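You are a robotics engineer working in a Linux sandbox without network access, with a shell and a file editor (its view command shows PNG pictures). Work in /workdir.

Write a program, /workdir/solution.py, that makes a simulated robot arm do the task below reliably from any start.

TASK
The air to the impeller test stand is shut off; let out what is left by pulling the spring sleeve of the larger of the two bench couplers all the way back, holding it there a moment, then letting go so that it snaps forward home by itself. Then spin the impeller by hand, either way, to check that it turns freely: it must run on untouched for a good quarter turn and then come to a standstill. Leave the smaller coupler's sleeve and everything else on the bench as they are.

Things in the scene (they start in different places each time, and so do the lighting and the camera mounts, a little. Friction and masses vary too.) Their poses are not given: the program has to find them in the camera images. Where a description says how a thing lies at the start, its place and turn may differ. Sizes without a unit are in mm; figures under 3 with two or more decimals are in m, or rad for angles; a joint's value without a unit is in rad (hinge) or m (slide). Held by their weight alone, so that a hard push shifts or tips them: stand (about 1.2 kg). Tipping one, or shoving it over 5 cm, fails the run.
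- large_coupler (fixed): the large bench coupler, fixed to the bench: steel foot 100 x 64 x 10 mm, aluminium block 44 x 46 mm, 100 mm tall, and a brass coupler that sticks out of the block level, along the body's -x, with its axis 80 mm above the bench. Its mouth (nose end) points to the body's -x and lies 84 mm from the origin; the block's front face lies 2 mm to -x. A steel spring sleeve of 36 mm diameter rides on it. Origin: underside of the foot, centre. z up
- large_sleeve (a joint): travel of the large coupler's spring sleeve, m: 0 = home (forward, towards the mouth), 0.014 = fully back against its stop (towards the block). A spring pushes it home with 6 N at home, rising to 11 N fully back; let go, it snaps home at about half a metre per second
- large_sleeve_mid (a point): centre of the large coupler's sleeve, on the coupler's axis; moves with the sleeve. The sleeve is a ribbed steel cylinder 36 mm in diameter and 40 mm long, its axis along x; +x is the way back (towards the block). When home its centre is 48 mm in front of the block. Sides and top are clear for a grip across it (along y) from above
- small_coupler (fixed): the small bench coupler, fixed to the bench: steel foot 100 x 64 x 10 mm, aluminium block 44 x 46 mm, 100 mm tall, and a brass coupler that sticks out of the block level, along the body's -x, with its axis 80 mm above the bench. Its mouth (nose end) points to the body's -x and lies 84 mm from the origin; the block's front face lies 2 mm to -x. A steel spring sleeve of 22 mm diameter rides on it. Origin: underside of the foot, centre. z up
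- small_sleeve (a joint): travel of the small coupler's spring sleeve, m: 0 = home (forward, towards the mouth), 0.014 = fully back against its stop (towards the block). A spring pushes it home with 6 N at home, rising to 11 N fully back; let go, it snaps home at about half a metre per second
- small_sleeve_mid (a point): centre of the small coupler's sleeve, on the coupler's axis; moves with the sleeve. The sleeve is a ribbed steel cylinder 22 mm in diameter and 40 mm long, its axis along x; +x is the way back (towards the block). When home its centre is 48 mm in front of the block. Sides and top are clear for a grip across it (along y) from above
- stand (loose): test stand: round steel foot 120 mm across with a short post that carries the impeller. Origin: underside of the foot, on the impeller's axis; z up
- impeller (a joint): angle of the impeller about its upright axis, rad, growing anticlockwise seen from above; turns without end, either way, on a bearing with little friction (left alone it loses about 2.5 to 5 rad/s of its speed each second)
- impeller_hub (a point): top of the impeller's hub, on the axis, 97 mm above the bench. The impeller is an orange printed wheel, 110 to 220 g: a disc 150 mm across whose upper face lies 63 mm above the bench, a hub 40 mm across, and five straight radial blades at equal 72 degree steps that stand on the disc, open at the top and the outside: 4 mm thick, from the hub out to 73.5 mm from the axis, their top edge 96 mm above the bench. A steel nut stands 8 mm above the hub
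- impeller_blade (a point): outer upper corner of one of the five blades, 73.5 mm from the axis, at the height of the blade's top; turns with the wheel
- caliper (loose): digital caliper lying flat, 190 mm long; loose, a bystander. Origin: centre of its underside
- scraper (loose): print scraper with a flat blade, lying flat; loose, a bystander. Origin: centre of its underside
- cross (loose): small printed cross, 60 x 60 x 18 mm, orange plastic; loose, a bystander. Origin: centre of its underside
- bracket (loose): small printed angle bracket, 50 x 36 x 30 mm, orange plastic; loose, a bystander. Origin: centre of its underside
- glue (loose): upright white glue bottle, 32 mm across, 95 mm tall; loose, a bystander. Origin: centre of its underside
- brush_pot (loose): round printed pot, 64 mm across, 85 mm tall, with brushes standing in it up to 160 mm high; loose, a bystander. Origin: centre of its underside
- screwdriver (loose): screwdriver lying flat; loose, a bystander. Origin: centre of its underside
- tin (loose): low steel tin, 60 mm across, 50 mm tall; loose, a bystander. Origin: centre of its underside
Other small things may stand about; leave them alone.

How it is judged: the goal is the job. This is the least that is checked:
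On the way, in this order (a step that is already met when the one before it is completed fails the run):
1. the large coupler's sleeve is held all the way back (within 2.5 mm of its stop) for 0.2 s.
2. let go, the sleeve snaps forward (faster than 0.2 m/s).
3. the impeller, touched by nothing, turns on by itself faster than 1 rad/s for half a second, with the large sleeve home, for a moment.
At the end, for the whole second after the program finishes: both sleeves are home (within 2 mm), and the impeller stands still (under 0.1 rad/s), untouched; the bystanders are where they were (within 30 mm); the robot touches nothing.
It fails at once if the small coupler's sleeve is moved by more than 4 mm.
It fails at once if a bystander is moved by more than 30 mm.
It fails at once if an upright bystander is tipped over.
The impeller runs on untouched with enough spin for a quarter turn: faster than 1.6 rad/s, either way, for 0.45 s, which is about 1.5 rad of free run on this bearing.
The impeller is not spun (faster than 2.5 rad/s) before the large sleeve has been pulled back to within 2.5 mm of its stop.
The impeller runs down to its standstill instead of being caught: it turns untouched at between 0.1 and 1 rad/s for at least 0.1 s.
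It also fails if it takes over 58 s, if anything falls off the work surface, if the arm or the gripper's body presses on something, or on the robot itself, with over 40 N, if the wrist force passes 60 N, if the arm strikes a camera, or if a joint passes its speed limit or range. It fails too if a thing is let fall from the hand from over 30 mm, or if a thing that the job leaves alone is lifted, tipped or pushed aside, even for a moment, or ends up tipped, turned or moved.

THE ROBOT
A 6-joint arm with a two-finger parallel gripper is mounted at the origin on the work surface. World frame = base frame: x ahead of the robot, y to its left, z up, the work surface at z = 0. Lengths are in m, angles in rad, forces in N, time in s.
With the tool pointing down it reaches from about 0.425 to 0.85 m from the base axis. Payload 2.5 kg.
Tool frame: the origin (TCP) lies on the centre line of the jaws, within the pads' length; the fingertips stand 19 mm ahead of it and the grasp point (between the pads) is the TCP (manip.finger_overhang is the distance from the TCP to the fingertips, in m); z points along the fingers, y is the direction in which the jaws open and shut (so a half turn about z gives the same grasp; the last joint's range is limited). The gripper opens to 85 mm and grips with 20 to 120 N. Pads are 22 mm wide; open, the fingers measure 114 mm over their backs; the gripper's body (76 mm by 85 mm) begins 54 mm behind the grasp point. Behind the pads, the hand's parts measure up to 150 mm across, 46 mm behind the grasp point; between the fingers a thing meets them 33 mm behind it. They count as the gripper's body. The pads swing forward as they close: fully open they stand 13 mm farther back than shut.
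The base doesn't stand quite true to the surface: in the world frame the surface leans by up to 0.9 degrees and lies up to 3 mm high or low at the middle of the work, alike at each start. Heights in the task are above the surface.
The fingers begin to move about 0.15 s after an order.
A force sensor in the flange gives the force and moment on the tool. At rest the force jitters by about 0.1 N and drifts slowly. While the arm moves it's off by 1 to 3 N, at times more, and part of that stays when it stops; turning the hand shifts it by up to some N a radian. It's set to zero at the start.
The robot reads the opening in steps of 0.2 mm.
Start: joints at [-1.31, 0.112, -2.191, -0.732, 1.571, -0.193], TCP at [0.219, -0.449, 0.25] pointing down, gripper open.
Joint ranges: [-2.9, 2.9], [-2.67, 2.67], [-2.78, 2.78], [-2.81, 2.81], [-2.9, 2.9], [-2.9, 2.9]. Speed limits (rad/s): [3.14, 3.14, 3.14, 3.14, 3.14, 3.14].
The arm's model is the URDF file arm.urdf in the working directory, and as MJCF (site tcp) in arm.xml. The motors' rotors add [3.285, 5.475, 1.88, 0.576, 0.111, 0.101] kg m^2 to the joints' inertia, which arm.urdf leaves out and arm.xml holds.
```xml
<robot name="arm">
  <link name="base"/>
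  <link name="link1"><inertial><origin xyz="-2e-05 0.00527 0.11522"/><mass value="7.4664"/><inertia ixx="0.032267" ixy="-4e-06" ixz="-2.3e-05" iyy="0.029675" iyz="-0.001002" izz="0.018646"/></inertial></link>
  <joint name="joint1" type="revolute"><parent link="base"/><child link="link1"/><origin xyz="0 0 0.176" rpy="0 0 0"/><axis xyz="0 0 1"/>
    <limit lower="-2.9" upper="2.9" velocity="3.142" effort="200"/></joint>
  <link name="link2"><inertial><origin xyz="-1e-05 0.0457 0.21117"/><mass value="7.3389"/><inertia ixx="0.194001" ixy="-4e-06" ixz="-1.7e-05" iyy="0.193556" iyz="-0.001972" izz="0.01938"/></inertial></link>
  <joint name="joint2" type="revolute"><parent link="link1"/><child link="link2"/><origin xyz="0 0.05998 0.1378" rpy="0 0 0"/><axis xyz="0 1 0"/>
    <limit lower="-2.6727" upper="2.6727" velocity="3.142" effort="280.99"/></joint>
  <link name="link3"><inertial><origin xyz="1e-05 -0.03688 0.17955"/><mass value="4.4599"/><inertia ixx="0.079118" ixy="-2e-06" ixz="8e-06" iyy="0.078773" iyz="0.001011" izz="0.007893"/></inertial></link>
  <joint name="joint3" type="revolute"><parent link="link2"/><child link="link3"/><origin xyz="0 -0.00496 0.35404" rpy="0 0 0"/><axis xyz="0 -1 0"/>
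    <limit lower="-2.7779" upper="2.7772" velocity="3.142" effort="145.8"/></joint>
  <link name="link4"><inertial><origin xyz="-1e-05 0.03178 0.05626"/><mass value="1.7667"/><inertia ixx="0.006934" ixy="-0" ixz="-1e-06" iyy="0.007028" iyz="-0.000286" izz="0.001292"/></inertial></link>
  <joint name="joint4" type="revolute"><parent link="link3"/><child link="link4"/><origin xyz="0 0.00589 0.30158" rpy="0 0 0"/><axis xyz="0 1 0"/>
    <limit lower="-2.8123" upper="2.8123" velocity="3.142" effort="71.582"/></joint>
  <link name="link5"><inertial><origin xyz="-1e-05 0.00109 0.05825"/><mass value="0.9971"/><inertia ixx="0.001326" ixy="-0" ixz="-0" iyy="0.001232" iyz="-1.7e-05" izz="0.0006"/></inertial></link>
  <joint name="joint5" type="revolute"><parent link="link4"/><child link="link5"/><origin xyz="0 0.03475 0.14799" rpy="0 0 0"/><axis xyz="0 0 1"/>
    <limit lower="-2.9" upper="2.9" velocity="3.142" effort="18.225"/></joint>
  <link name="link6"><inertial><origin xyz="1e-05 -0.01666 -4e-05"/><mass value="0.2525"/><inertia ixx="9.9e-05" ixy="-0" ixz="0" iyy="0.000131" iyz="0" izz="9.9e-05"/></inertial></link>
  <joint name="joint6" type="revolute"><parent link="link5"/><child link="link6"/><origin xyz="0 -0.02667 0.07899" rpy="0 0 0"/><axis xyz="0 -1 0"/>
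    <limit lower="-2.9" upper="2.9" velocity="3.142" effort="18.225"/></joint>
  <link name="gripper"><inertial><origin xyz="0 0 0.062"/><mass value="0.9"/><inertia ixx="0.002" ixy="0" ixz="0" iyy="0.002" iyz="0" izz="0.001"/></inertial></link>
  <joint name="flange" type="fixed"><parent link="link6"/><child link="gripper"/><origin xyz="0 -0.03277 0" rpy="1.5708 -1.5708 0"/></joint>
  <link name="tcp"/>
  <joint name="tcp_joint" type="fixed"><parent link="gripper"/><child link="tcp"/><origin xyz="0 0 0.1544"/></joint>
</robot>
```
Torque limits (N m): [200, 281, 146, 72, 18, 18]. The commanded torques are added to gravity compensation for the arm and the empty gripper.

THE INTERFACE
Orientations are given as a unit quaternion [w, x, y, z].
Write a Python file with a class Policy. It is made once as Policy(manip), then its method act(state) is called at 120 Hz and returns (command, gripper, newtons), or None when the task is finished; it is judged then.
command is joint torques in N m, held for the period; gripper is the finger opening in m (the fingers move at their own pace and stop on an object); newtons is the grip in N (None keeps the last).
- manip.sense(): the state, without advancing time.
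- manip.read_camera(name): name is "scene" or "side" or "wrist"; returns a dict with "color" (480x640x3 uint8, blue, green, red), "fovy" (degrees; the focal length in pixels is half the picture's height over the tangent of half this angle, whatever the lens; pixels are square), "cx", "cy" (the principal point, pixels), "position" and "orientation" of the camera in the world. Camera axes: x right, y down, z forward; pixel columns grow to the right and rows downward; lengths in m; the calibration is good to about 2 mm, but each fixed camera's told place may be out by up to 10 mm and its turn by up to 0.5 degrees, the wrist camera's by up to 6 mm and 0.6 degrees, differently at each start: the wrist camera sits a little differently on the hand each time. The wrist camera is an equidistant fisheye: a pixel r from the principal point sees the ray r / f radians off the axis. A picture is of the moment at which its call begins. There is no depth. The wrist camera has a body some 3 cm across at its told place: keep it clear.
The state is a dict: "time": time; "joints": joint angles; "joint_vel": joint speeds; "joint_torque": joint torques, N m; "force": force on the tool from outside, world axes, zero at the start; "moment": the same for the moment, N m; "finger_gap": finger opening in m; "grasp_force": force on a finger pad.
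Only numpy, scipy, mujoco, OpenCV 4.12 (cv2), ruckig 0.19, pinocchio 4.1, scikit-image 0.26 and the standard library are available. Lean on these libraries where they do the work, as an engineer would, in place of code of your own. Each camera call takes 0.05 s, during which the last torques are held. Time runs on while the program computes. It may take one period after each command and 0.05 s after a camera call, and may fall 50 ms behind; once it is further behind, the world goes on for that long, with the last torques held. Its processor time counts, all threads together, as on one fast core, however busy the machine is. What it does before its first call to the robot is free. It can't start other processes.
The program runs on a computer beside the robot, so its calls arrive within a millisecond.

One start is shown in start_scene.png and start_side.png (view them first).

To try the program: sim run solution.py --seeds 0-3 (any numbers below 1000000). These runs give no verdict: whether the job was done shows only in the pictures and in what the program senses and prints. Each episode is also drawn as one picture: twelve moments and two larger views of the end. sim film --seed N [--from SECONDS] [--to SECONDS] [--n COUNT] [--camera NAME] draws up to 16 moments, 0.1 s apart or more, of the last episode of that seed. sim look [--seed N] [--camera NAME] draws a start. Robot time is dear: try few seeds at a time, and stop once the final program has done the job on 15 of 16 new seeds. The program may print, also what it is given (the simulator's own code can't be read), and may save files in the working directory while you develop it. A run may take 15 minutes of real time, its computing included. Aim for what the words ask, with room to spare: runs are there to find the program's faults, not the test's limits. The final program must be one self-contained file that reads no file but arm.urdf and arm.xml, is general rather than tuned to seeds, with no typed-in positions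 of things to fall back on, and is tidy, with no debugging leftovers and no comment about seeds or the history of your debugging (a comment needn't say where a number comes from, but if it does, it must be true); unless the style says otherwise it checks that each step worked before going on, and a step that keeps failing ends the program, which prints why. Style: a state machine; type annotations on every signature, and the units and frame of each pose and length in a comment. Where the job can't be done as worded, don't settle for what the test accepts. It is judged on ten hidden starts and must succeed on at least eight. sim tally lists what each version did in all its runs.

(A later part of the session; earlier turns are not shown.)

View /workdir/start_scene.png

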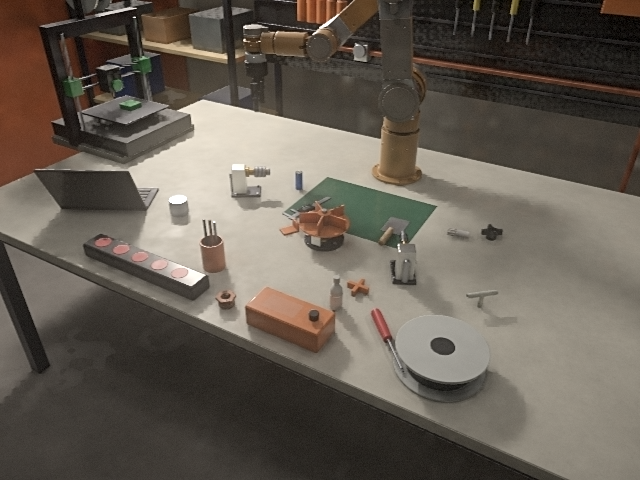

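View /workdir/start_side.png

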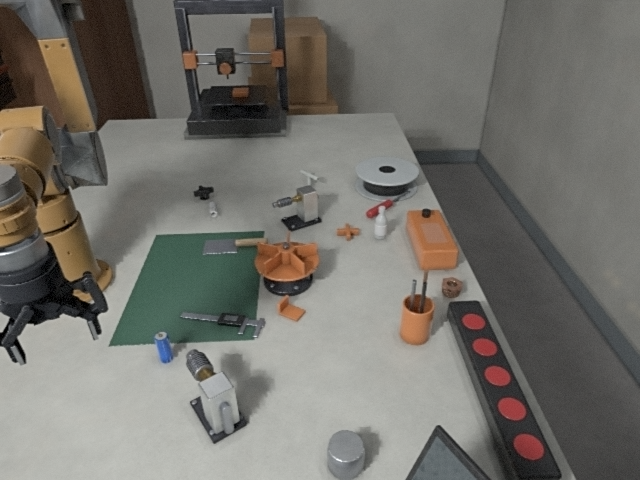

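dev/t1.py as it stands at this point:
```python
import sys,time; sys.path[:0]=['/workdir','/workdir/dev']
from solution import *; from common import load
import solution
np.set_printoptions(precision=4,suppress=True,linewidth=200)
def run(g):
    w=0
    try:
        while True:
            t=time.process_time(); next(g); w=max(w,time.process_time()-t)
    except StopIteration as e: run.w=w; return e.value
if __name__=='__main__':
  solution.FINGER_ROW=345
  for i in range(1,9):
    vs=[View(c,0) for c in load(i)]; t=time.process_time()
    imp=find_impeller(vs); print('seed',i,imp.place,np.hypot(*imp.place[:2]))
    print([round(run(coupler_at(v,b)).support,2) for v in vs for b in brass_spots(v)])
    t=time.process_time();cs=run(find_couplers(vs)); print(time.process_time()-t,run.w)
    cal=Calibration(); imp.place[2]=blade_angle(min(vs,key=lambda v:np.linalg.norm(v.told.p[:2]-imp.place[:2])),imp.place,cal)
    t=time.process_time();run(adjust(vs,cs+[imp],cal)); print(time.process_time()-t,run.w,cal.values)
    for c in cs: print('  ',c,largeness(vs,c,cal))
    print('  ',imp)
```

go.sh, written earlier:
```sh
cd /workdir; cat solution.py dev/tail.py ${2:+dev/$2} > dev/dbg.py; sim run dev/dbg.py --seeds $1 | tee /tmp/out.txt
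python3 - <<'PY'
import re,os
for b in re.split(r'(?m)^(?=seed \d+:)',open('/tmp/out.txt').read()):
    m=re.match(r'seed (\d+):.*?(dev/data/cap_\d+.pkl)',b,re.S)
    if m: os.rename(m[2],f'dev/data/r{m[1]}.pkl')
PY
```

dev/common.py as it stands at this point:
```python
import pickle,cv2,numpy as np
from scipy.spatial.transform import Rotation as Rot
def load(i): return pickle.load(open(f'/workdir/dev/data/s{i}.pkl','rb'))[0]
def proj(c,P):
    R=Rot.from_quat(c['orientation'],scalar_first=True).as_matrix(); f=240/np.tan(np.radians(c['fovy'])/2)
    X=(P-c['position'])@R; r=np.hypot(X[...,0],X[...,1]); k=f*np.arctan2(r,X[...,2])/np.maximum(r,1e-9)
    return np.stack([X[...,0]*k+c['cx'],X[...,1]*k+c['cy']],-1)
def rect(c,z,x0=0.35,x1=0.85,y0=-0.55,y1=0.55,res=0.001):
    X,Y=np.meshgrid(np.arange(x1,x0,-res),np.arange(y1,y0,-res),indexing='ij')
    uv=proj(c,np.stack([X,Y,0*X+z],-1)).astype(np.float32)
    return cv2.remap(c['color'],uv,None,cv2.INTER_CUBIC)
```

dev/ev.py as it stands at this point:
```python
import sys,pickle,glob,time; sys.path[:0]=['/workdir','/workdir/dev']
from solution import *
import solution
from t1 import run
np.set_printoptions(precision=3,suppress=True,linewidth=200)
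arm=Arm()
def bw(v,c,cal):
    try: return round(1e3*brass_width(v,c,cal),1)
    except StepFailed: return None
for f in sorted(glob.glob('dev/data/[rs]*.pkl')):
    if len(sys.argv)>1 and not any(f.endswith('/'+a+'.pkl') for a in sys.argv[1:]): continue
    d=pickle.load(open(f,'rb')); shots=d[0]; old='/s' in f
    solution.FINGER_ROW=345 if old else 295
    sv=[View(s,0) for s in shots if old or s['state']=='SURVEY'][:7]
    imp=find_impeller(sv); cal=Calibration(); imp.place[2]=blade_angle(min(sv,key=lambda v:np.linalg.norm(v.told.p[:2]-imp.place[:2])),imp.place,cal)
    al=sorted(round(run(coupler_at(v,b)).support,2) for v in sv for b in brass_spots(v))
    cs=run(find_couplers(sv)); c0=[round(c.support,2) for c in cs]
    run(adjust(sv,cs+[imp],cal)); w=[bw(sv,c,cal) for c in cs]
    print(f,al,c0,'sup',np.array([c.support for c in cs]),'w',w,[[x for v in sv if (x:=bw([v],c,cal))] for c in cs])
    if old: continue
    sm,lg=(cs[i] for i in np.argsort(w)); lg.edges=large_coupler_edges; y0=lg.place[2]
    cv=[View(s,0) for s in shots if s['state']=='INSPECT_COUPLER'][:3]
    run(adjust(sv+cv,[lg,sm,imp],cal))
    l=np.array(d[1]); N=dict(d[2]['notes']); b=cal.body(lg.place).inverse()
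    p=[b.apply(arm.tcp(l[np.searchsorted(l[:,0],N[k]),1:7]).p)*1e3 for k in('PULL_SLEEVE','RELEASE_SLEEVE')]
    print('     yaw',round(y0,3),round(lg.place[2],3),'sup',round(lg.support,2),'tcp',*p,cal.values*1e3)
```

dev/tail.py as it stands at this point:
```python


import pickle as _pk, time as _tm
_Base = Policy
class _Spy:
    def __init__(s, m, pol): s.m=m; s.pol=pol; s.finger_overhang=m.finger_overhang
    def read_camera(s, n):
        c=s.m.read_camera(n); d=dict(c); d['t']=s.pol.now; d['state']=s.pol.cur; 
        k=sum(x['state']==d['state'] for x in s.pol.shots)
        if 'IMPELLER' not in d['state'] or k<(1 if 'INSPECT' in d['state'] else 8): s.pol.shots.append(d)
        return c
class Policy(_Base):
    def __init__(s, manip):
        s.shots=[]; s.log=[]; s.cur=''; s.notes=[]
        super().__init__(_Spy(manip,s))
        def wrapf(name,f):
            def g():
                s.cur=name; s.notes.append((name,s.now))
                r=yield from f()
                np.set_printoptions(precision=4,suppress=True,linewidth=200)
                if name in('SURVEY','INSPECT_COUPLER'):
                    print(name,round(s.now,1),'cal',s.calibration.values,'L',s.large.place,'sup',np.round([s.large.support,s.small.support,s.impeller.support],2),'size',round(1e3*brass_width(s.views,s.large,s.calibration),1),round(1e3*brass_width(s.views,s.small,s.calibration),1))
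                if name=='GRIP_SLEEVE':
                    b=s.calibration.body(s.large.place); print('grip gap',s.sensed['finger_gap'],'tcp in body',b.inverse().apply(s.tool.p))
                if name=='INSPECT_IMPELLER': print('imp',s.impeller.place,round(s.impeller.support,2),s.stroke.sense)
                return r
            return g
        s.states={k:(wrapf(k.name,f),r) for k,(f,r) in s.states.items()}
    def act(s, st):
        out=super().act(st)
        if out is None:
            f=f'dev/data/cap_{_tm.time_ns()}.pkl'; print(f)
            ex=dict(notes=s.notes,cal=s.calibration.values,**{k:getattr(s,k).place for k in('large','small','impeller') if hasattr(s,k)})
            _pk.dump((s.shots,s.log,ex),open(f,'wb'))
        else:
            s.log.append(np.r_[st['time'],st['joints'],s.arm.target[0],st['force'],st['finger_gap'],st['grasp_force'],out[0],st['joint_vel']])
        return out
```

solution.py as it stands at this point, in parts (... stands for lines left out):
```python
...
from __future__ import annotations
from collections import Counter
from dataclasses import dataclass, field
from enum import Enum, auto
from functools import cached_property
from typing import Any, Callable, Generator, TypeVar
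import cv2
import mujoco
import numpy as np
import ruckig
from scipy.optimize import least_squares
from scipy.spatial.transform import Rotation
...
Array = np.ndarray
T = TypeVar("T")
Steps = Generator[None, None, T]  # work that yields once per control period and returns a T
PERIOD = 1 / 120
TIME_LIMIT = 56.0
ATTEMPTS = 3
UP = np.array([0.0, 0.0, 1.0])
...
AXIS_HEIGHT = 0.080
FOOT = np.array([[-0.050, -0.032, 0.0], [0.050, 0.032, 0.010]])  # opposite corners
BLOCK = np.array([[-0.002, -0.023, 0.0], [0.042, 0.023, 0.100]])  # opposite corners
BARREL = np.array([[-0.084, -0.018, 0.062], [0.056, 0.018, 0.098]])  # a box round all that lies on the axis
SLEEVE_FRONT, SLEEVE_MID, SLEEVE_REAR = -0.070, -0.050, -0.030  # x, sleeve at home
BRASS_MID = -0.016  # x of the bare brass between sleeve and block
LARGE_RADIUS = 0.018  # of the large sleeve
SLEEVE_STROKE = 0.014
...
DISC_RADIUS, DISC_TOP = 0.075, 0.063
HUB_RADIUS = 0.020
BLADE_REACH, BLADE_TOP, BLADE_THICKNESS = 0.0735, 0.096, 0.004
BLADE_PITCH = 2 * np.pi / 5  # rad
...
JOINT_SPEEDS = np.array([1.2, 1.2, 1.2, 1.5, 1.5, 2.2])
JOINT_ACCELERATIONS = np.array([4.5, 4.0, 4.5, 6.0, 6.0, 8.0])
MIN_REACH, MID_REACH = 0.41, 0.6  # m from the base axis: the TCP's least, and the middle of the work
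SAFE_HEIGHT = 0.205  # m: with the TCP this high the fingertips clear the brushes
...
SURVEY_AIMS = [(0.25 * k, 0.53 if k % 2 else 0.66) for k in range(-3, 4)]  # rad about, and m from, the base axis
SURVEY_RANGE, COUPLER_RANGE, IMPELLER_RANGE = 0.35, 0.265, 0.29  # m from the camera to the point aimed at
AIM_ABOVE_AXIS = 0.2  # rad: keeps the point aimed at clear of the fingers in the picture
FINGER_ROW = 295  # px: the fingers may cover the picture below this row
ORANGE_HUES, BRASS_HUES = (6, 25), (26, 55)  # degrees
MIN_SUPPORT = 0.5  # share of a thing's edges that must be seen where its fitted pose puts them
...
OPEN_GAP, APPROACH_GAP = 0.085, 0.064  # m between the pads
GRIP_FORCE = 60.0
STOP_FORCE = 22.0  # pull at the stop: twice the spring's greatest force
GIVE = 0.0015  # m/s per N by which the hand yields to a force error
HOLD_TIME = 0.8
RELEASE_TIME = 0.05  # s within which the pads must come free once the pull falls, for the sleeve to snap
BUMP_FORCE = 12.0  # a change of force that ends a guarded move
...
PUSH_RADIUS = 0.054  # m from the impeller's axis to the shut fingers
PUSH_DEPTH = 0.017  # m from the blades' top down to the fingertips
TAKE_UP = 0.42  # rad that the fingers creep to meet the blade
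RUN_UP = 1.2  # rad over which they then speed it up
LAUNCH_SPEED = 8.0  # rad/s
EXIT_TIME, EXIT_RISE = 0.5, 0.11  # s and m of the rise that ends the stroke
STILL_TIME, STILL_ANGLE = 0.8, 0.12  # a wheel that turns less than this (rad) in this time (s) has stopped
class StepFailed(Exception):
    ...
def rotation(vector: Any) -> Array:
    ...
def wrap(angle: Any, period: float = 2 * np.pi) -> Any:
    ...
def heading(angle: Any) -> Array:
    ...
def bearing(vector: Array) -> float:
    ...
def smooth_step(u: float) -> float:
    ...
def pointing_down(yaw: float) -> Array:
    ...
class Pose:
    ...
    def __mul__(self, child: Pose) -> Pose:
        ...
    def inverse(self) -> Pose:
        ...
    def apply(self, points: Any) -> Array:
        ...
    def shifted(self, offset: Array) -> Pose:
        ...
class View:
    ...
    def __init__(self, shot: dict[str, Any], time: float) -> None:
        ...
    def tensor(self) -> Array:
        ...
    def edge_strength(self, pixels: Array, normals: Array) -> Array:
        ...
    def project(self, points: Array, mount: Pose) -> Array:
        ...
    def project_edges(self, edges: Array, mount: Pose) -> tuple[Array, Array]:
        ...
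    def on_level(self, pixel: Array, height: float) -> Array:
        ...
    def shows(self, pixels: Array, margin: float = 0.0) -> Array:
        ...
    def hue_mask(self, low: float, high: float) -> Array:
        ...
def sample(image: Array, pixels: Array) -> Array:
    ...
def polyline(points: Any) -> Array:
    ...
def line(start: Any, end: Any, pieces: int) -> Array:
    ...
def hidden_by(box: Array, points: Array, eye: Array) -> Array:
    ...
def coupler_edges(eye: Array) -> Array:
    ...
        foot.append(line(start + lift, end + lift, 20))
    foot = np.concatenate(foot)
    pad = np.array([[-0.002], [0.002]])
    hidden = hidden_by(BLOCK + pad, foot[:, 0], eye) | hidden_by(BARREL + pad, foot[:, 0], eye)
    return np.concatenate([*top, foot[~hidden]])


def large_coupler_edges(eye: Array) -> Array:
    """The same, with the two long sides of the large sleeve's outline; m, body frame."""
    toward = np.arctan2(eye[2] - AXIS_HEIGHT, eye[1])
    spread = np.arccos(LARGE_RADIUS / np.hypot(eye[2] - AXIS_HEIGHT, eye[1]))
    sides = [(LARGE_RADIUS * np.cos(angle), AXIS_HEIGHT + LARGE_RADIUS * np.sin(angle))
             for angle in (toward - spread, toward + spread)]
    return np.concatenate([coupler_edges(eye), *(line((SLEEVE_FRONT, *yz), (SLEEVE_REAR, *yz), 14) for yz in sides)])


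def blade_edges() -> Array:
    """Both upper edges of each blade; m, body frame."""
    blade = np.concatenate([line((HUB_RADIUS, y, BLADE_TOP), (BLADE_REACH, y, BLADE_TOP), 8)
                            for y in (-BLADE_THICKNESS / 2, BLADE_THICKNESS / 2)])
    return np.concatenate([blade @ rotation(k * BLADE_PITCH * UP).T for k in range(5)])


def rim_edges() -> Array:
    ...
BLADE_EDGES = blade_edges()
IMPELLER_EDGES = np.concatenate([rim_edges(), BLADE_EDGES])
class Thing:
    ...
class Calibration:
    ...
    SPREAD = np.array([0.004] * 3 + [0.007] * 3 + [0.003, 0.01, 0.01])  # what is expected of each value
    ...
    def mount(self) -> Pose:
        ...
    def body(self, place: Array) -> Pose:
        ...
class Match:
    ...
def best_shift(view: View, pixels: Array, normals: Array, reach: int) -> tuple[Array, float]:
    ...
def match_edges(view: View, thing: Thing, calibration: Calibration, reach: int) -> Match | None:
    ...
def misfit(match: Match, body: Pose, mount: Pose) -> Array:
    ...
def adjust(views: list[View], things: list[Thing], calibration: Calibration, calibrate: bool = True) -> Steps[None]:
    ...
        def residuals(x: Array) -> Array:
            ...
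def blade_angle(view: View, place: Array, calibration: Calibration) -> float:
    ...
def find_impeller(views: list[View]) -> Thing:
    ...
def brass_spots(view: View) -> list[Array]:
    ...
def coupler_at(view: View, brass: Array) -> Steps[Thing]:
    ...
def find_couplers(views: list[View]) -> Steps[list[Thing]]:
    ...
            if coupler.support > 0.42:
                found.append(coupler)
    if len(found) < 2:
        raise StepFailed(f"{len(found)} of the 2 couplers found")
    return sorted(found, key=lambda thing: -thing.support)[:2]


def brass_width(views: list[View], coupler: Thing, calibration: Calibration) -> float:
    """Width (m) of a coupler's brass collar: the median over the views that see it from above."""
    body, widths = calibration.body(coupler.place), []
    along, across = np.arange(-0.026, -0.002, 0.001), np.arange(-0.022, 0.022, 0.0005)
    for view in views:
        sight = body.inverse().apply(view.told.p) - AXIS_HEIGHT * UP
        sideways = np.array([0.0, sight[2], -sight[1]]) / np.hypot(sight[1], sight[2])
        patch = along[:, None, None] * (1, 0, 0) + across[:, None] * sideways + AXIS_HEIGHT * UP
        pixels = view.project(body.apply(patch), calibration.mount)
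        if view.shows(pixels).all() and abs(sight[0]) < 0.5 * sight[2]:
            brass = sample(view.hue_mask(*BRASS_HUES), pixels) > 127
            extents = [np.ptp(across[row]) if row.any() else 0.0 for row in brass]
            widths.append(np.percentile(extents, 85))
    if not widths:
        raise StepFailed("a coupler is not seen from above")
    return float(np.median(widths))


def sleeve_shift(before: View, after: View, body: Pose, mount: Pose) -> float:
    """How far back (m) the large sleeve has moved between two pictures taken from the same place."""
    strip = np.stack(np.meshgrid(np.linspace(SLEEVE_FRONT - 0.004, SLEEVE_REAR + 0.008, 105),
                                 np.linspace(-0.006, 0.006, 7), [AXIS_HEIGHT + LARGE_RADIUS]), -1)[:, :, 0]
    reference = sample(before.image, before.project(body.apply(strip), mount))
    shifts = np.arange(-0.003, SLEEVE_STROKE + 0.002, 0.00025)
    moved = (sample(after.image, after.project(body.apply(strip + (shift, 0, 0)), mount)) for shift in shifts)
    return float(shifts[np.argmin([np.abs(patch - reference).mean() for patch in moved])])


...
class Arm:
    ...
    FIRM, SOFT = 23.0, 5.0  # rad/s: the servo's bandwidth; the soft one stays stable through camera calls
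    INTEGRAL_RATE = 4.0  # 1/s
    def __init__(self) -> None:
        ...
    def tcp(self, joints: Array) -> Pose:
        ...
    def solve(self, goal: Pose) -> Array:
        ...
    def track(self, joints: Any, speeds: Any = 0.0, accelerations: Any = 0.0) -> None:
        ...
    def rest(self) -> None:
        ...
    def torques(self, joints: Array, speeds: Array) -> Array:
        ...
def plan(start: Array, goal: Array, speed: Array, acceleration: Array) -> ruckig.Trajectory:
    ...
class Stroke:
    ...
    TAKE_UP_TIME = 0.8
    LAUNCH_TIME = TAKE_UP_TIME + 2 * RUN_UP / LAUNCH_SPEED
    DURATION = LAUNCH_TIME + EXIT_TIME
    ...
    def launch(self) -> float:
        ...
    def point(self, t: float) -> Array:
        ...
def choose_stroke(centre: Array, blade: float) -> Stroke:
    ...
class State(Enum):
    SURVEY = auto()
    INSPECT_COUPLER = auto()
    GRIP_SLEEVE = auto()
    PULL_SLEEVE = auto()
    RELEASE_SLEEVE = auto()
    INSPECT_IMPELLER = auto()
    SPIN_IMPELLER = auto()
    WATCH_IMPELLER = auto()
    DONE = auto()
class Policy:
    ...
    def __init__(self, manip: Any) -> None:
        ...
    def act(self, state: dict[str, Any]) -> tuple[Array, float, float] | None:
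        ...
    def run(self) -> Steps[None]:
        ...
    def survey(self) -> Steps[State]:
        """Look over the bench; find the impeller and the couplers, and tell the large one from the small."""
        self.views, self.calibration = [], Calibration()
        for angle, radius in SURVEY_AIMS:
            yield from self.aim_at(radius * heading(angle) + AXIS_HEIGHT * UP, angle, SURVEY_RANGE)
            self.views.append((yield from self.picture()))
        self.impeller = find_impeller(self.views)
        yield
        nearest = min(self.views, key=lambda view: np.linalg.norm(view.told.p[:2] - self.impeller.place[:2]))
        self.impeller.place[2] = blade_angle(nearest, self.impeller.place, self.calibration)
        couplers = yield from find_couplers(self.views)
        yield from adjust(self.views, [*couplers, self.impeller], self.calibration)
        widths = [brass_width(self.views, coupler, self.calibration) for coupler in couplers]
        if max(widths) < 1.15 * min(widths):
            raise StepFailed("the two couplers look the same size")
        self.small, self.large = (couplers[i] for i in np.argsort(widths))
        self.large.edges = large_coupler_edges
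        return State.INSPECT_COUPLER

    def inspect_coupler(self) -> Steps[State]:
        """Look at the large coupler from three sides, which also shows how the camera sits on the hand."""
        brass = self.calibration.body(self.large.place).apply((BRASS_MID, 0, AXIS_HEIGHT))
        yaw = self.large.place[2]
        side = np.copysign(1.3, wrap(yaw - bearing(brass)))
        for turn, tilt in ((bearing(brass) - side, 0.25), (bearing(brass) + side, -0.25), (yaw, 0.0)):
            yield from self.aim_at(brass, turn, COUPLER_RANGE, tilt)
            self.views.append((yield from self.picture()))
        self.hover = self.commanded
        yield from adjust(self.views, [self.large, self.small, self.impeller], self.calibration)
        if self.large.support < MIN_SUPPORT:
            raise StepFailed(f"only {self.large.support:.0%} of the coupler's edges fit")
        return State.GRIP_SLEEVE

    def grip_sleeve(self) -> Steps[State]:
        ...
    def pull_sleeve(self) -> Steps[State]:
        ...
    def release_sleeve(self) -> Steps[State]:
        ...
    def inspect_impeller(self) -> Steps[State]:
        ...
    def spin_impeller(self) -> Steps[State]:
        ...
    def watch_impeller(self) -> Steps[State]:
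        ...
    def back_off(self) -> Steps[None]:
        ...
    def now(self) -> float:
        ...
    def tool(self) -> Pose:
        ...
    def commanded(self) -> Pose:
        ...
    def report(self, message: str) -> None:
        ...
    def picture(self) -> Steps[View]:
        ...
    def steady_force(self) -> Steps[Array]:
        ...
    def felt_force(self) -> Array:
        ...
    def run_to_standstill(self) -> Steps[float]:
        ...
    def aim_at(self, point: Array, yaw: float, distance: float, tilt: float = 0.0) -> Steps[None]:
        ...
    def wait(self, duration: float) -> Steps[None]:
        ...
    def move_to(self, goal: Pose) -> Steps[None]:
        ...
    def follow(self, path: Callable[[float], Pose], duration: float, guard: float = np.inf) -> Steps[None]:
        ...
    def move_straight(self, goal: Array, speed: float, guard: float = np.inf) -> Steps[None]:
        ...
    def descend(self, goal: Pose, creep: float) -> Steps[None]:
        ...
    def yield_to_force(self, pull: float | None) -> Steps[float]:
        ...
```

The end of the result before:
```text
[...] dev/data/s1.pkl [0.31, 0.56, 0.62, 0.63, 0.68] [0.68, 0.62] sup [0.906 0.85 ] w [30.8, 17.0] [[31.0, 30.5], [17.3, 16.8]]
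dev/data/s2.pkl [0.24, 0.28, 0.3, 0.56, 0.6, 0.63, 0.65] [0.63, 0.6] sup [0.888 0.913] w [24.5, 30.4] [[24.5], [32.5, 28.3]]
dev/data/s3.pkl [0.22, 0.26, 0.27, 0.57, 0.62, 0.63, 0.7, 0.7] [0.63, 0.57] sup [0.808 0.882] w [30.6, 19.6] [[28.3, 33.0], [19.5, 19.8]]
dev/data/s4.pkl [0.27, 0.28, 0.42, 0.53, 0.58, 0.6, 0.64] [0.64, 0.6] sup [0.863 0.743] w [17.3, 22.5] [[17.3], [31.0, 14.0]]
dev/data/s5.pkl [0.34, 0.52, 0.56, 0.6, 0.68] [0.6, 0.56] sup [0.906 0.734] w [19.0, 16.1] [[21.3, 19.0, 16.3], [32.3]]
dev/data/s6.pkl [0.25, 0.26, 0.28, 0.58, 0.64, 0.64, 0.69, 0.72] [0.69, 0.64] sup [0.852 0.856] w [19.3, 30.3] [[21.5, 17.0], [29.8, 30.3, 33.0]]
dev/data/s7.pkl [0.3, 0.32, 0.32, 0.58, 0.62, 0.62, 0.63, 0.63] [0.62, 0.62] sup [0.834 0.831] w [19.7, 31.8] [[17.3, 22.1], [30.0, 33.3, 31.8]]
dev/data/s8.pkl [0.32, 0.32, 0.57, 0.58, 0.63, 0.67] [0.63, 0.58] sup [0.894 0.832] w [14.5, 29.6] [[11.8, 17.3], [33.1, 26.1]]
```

```bash
cd /workdir; cat > dev/ev2.py <<'EOF'
import sys,pickle,glob,time; sys.path[:0]=['/workdir','/workdir/dev']
from solution import *
from t1 import run
import solution
def cues(v,c,cal):
    body=cal.body(c.place); eye=body.inverse().apply(v.told.p); e=large_coupler_edges(eye)[-28:]
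    px,n=v.project_edges(body.apply(e),cal.mount)
    if not v.shows(px,5).all(): return None
    o=best_shift(v,px,n,1)[1]
    sight=eye-AXIS_HEIGHT*UP; side=np.array([0.0, sight[2], -sight[1]]) / np.hypot(sight[1], sight[2])
    along,across=np.arange(-0.026,-0.002,0.001), np.arange(-0.02, 0.02, 0.001)
    patch = along[:, None, None] * (1, 0, 0) + across[:, None] * side + AXIS_HEIGHT * UP
    area=(sample(v.hue_mask(*BRASS_HUES),v.project(body.apply(patch),cal.mount))>127).sum()
    return round(o,2),int(area),round(sight[0]/sight[2],1)
for f in sorted(glob.glob('dev/data/[rs]*.pkl')):
    d=pickle.load(open(f,'rb')); shots=d[0]; old='/s' in f
    solution.FINGER_ROW=345 if old else 295
    sv=[View(s,0) for s in shots if old or s['state']=='SURVEY'][:7]
    imp=find_impeller(sv); cal=Calibration(); imp.place[2]=blade_angle(min(sv,key=lambda v:np.linalg.norm(v.told.p[:2]-imp.place[:2])),imp.place,cal)
    cs=run(find_couplers(sv)); run(adjust(sv,cs+[imp],cal)); solution.FINGER_ROW=310 if old else 295
    for c in cs: print(f,[tuple(map(float,x)) for v in sv if (x:=cues(v,c,cal))])
EOF
OMP_NUM_THREADS=1 python3 dev/ev2.py
```

```text
dev/data/r1.pkl [(0.05, 302.0, 0.2), (0.04, 339.0, -0.1)]
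dev/data/r1.pkl [(0.67, 623.0, -0.2), (0.68, 580.0, 0.0)]
dev/data/r2.pkl [(0.71, 722.0, 0.0), (0.81, 561.0, 0.1)]
dev/data/r2.pkl [(0.04, 207.0, 0.4), (0.27, 470.0, -0.3)]
dev/data/r4.pkl [(0.04, 157.0, 0.6), (0.13, 408.0, 0.0)]
dev/data/r4.pkl [(0.72, 643.0, -0.4), (0.74, 618.0, 0.0), (0.67, 452.0, -0.3), (0.74, 368.0, -0.1)]
dev/data/r5.pkl [(0.22, 419.0, -0.2), (0.02, 375.0, 0.2), (0.03, 419.0, -0.1), (0.12, 317.0, -0.4)]
dev/data/r5.pkl [(0.61, 397.0, 0.4), (0.51, 520.0, 0.1)]
dev/data/s1.pkl [(0.65, 584.0, 0.1)]
dev/data/s1.pkl []
dev/data/s2.pkl [(0.14, 516.0, -0.0)]
dev/data/s2.pkl []
dev/data/s3.pkl []
dev/data/s3.pkl [(0.06, 417.0, -0.1), (0.26, 438.0, -0.2), (0.35, 328.0, -0.6)]
dev/data/s4.pkl [(0.03, 281.0, 0.3)]
dev/data/s4.pkl [(0.49, 675.0, -0.3), (0.65, 281.0, -0.2)]
dev/data/s5.pkl [(0.04, 449.0, -0.1), (0.04, 397.0, -0.0)]
dev/data/s5.pkl []
dev/data/s6.pkl []
dev/data/s6.pkl []
dev/data/s7.pkl []
dev/data/s7.pkl []
dev/data/s8.pkl []
dev/data/s8.pkl [(0.8, 559.0, 0.2)]
```

```bash
cd /workdir; python3 - <<'EOF'
s=open('solution.py').read()
def rep(a,b):
    global s
    assert s.count(a)==1,a
    s=s.replace(a,b)
def cut(a,b,new):
    global s
    i=s.index(a); j=s.index(b,i); s=s[:i]+new+s[j:]
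cut("def large_coupler_edges(","def blade_edges(",'''def large_sleeve_edges(eye: Array) -> Array:
    """The two long sides of the large sleeve's outline, at home, as seen from `eye`; m, body frame."""
    toward = np.arctan2(eye[2] - AXIS_HEIGHT, eye[1])
    spread = np.arccos(LARGE_RADIUS / np.hypot(eye[2] - AXIS_HEIGHT, eye[1]))
    sides = [(LARGE_RADIUS * np.cos(angle), AXIS_HEIGHT + LARGE_RADIUS * np.sin(angle))
             for angle in (toward - spread, toward + spread)]
    return np.concatenate([line((SLEEVE_FRONT, *side), (SLEEVE_REAR, *side), 14) for side in sides])


def large_coupler_edges(eye: Array) -> Array:
    """Edges of the large coupler, sleeve included, that show from `eye`; m, body frame."""
    return np.concatenate([coupler_edges(eye), large_sleeve_edges(eye)])


''')
cut("def brass_width(","def sleeve_shift(",'''def largeness(views: list[View], coupler: Thing, calibration: Calibration) -> float:
    """How plainly the views show a large sleeve's outline on this coupler, from 0 to 1."""
    body, scores = calibration.body(coupler.place), []
    for view in views:
        outline = body.apply(large_sleeve_edges(body.inverse().apply(view.told.p)))
        pixels, normals = view.project_edges(outline, calibration.mount)
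        shown = view.shows(pixels, 3)
        if shown.mean() > 0.6:
            scores.append(best_shift(view, pixels[shown], normals[shown], 1)[1])
    if not scores:
        raise StepFailed("a coupler's sleeve is out of view")
    return float(np.mean(scores))


''')
cut("        widths = [brass_width","        self.large.edges",'''        sizes = [largeness(self.views, coupler, self.calibration) for coupler in couplers]
        if np.ptp(sizes) < 0.15:
            raise StepFailed("the two couplers look the same size")
        self.small, self.large = (couplers[i] for i in np.argsort(sizes))
''')
rep('''of the coupler's edges fit")
''','''of the coupler's edges fit")
        if largeness(self.views[-3:], self.large, self.calibration) < 0.3:
            raise StepFailed("from close by the sleeve does not look like the large one")
''')
open('solution.py','w').write(s)
t=open('dev/tail.py').read()
t=t.replace("round(1e3*brass_width(s.views,s.large,s.calibration),1),round(1e3*brass_width(s.views,s.small,s.calibration),1)","round(largeness(s.views if name=='SURVEY' else s.views[-3:],s.large,s.calibration),2),round(largeness(s.views,s.small,s.calibration),2)")
open('dev/tail.py','w').write(t)
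EOF
bash dev/go.sh 5-12
```

```text
seed 5: ran (29.37 s)
  peaks (forces smoothed over 0.04 s; joint_speed as a share of its limit): {'wrist_N': 28.91, 'joint_speed': 0.71}
  printed:
    SURVEY 7.6 cal [-0.0013  0.0017 -0.003   0.0048  0.0035 -0.0061 -0.0016  0.0065 -0.0144] L [ 0.5011  0.0592 -0.4416] sup [0.84 0.8  0.84] size 0.56 0.1
    INSPECT_COUPLER 12.3 cal [-0.0005  0.0055 -0.0003  0.0063  0.0006 -0.0081 -0.0015  0.0078 -0.0142] L [ 0.4974  0.0596 -0.4443] sup [0.79 0.78 0.83] size 0.52 0.12
    grip gap 0.03474 tcp in body [-0.0501 -0.      0.0801]
     17.7 s  sleeve held at its stop: 14.2 mm back, 28.2 N
     19.8 s  sleeve seen home, within 0.0 mm
    imp [0.4877 0.2403 0.9846] 0.96 -1
     28.0 s  impeller ran on for 4.7 rad after the hand was clear, and stands still
     28.0 s  done
    dev/data/cap_1799219571915730810.pkl
seed 6: ran (29.5 s)
  peaks (forces smoothed over 0.04 s; joint_speed as a share of its limit): {'wrist_N': 27.99, 'joint_speed': 0.71}
  printed:
    SURVEY 7.6 cal [-0.0002 -0.0033  0.0004  0.0077  0.0023  0.0044  0.0005  0.0078 -0.0035] L [ 0.5578 -0.037  -0.2053] sup [0.9  0.87 0.8 ] size 0.62 0.21
    INSPECT_COUPLER 12.7 cal [-0.0022 -0.0005  0.0035  0.0071  0.0049  0.0029 -0.0003  0.0076 -0.0015] L [ 0.5539 -0.0358 -0.208 ] sup [0.83 0.79 0.83] size 0.63 0.21
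    grip gap 0.034547 tcp in body [-0.0499 -0.0001  0.0804]
     18.1 s  sleeve held at its stop: 14.2 mm back, 27.3 N
     20.1 s  sleeve seen home, within 0.0 mm
    imp [0.5609 0.2964 0.1686] 0.92 1
     28.1 s  impeller ran on for 3.2 rad after the hand was clear, and stands still
     28.1 s  done
    dev/data/cap_1799219572938013289.pkl
seed 7: ran (29.2 s, 0.06 s of it while the program computed)
  peaks (forces smoothed over 0.04 s; joint_speed as a share of its limit): {'wrist_N': 27.35, 'joint_speed': 0.71}
  printed:
    SURVEY 7.6 cal [ 0.0014 -0.0001  0.0002  0.0088  0.0007  0.0039  0.0001  0.0067 -0.004 ] L [ 0.5481 -0.0668 -0.5041] sup [0.85 0.86 0.79] size 0.65 0.04
    INSPECT_COUPLER 12.7 cal [ 0.0021  0.001   0.0007  0.0109 -0.0004  0.004   0.0001  0.0076 -0.0066] L [ 0.5478 -0.0668 -0.5087] sup [0.83 0.87 0.8 ] size 0.71 0.04
    grip gap 0.034547 tcp in body [-0.0499 -0.0001  0.0804]
     18.0 s  sleeve held at its stop: 14.2 mm back, 25.9 N
     20.1 s  sleeve seen home, within 0.0 mm
    imp [ 0.4978 -0.3865  0.3507] 0.89 1
     27.9 s  impeller ran on for 2.3 rad after the hand was clear, and stands still
     27.9 s  done
    dev/data/cap_1799219569602785368.pkl
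seed 8: ran (30.81 s)
  peaks (forces smoothed over 0.04 s; joint_speed as a share of its limit): {'wrist_N': 26.85, 'joint_speed': 0.71}
  printed:
    SURVEY 7.7 cal [ 0.0034 -0.0043 -0.0019  0.0019 -0.0027 -0.0064 -0.0004  0.0083 -0.0015] L [ 0.4325 -0.3923 -0.0561] sup [0.86 0.88 0.83] size 0.73 0.11
    INSPECT_COUPLER 12.7 cal [ 0.0033 -0.0024 -0.0008  0.0001 -0.0054 -0.0088 -0.0003  0.0091  0.0022] L [ 0.4311 -0.3892 -0.0534] sup [0.84 0.82 0.83] size 0.73 0.1
    grip gap 0.034547 tcp in body [-0.0497 -0.      0.0805]
     18.0 s  sleeve held at its stop: 14.2 mm back, 25.9 N
     20.1 s  sleeve seen home, within 0.0 mm
    imp [0.5486 0.2943 0.88  ] 0.94 -1
     29.5 s  impeller ran on for 6.4 rad after the hand was clear, and stands still
     29.5 s  done
    dev/data/cap_1799219606362014637.pkl
seed 9: ran (28.88 s)
  peaks (forces smoothed over 0.04 s; joint_speed as a share of its limit): {'wrist_N': 26.9, 'joint_speed': 0.71}
  printed:
    SURVEY 7.5 cal [-0.0057 -0.0045 -0.0016 -0.0051  0.0047 -0.003  -0.0004  0.0055 -0.001 ] L [ 0.5984 -0.0432  0.3541] sup [0.84 0.85 0.77] size 0.73 0.1
    INSPECT_COUPLER 12.2 cal [-0.0026 -0.0012  0.0022 -0.0029  0.0012 -0.0013 -0.0011  0.0071 -0.0038] L [ 0.595  -0.0445  0.3549] sup [0.85 0.78 0.8 ] size 0.73 0.1
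    grip gap 0.034547 tcp in body [-0.0499  0.0001  0.0804]
     17.5 s  sleeve held at its stop: 14.2 mm back, 25.2 N
     19.6 s  sleeve seen home, within 0.0 mm
    imp [ 0.4043 -0.3994  0.7039] 0.95 -1
     27.5 s  impeller ran on for 2.5 rad after the hand was clear, and stands still
     27.5 s  done
    dev/data/cap_1799219627223901754.pkl
seed 10: ran (29.27 s)
  peaks (forces smoothed over 0.04 s; joint_speed as a share of its limit): {'wrist_N': 27.58, 'joint_speed': 0.71}
  printed:
    SURVEY 7.6 cal [ 0.0012 -0.004  -0.0045  0.0015  0.0089  0.0012 -0.0005  0.0074 -0.0045] L [ 0.5358  0.1136 -0.4946] sup [0.8  0.86 0.77] size 0.74 0.1
    INSPECT_COUPLER 12.3 cal [ 0.0029 -0.0022 -0.0039  0.0039  0.0079  0.0031 -0.0008  0.0064 -0.0043] L [ 0.5354  0.1118 -0.5002] sup [0.83 0.82 0.76] size 0.7 0.09
    grip gap 0.034547 tcp in body [-0.0499 -0.      0.0804]
     17.6 s  sleeve held at its stop: 14.2 mm back, 26.1 N
     19.6 s  sleeve seen home, within 0.0 mm
    imp [ 0.585  -0.3086  0.7752] 0.92 -1
     27.9 s  impeller ran on for 3.6 rad after the hand was clear, and stands still
     27.9 s  done
    dev/data/cap_1799219619376188521.pkl
seed 11: ran (30.08 s)
  peaks (forces smoothed over 0.04 s; joint_speed as a share of its limit): {'wrist_N': 27.02, 'joint_speed': 0.71}
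  printed:
    SURVEY 7.6 cal [ 0.0033 -0.0079 -0.006   0.0048 -0.0071 -0.0018 -0.0005  0.0096 -0.0001] L [ 0.5006 -0.3644 -0.6222] sup [0.78 0.92 0.84] size 0.7 0.18
    INSPECT_COUPLER 12.8 cal [-0.0005 -0.0034 -0.001   0.0086 -0.0051 -0.006  -0.0022  0.0084 -0.0011] L [ 0.499  -0.3589 -0.6135] sup [0.79 0.9  0.84] size 0.66 0.17
    grip gap 0.03474 tcp in body [-0.0499  0.0005  0.0804]
     18.1 s  sleeve held at its stop: 14.2 mm back, 25.0 N
     20.1 s  sleeve seen home, within 0.0 mm
    imp [0.3806 0.2572 1.2182] 0.95 1
     28.7 s  impeller ran on for 3.3 rad after the hand was clear, and stands still
     28.7 s  done
    dev/data/cap_1799219634927799264.pkl
seed 12: ran (29.49 s)
  peaks (forces smoothed over 0.04 s; joint_speed as a share of its limit): {'wrist_N': 25.26, 'joint_speed': 0.71}
  printed:
    SURVEY 7.7 cal [-0.0019 -0.0006  0.0011  0.0013  0.0108 -0.0018  0.0006  0.0036 -0.0119] L [ 0.6833  0.1267 -0.4744] sup [0.84 0.84 0.86] size 0.64 0.08
    INSPECT_COUPLER 12.3 cal [-0.0007  0.0002  0.0033  0.0007  0.0091 -0.0017 -0.0005  0.0046 -0.0135] L [ 0.6814  0.1262 -0.4774] sup [0.81 0.84 0.88] size 0.63 0.08
    grip gap 0.034547 tcp in body [-0.05    0.0002  0.0803]
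     17.5 s  sleeve held at its stop: 14.2 mm back, 23.6 N
     19.4 s  sleeve seen home, within 0.0 mm
    imp [ 0.5816 -0.2835  0.4056] 0.95 1
     28.1 s  impeller ran on for 5.5 rad after the hand was clear, and stands still
     28.1 s  done
    dev/data/cap_1799219642881403980.pkl
seed 5 drawn, picture: /workdir/pics/film_23_5.png
seed 6 drawn, picture: /workdir/pics/film_23_6.png
seed 7 drawn, picture: /workdir/pics/film_23_7.png
seed 8 drawn, picture: /workdir/pics/film_23_8.png
seed 9 drawn, picture: /workdir/pics/film_23_9.png
seed 10 drawn, picture: /workdir/pics/film_23_10.png
seed 11 drawn, picture: /workdir/pics/film_23_11.png
seed 12 drawn, picture: /workdir/pics/film_23_12.png
8 run
```

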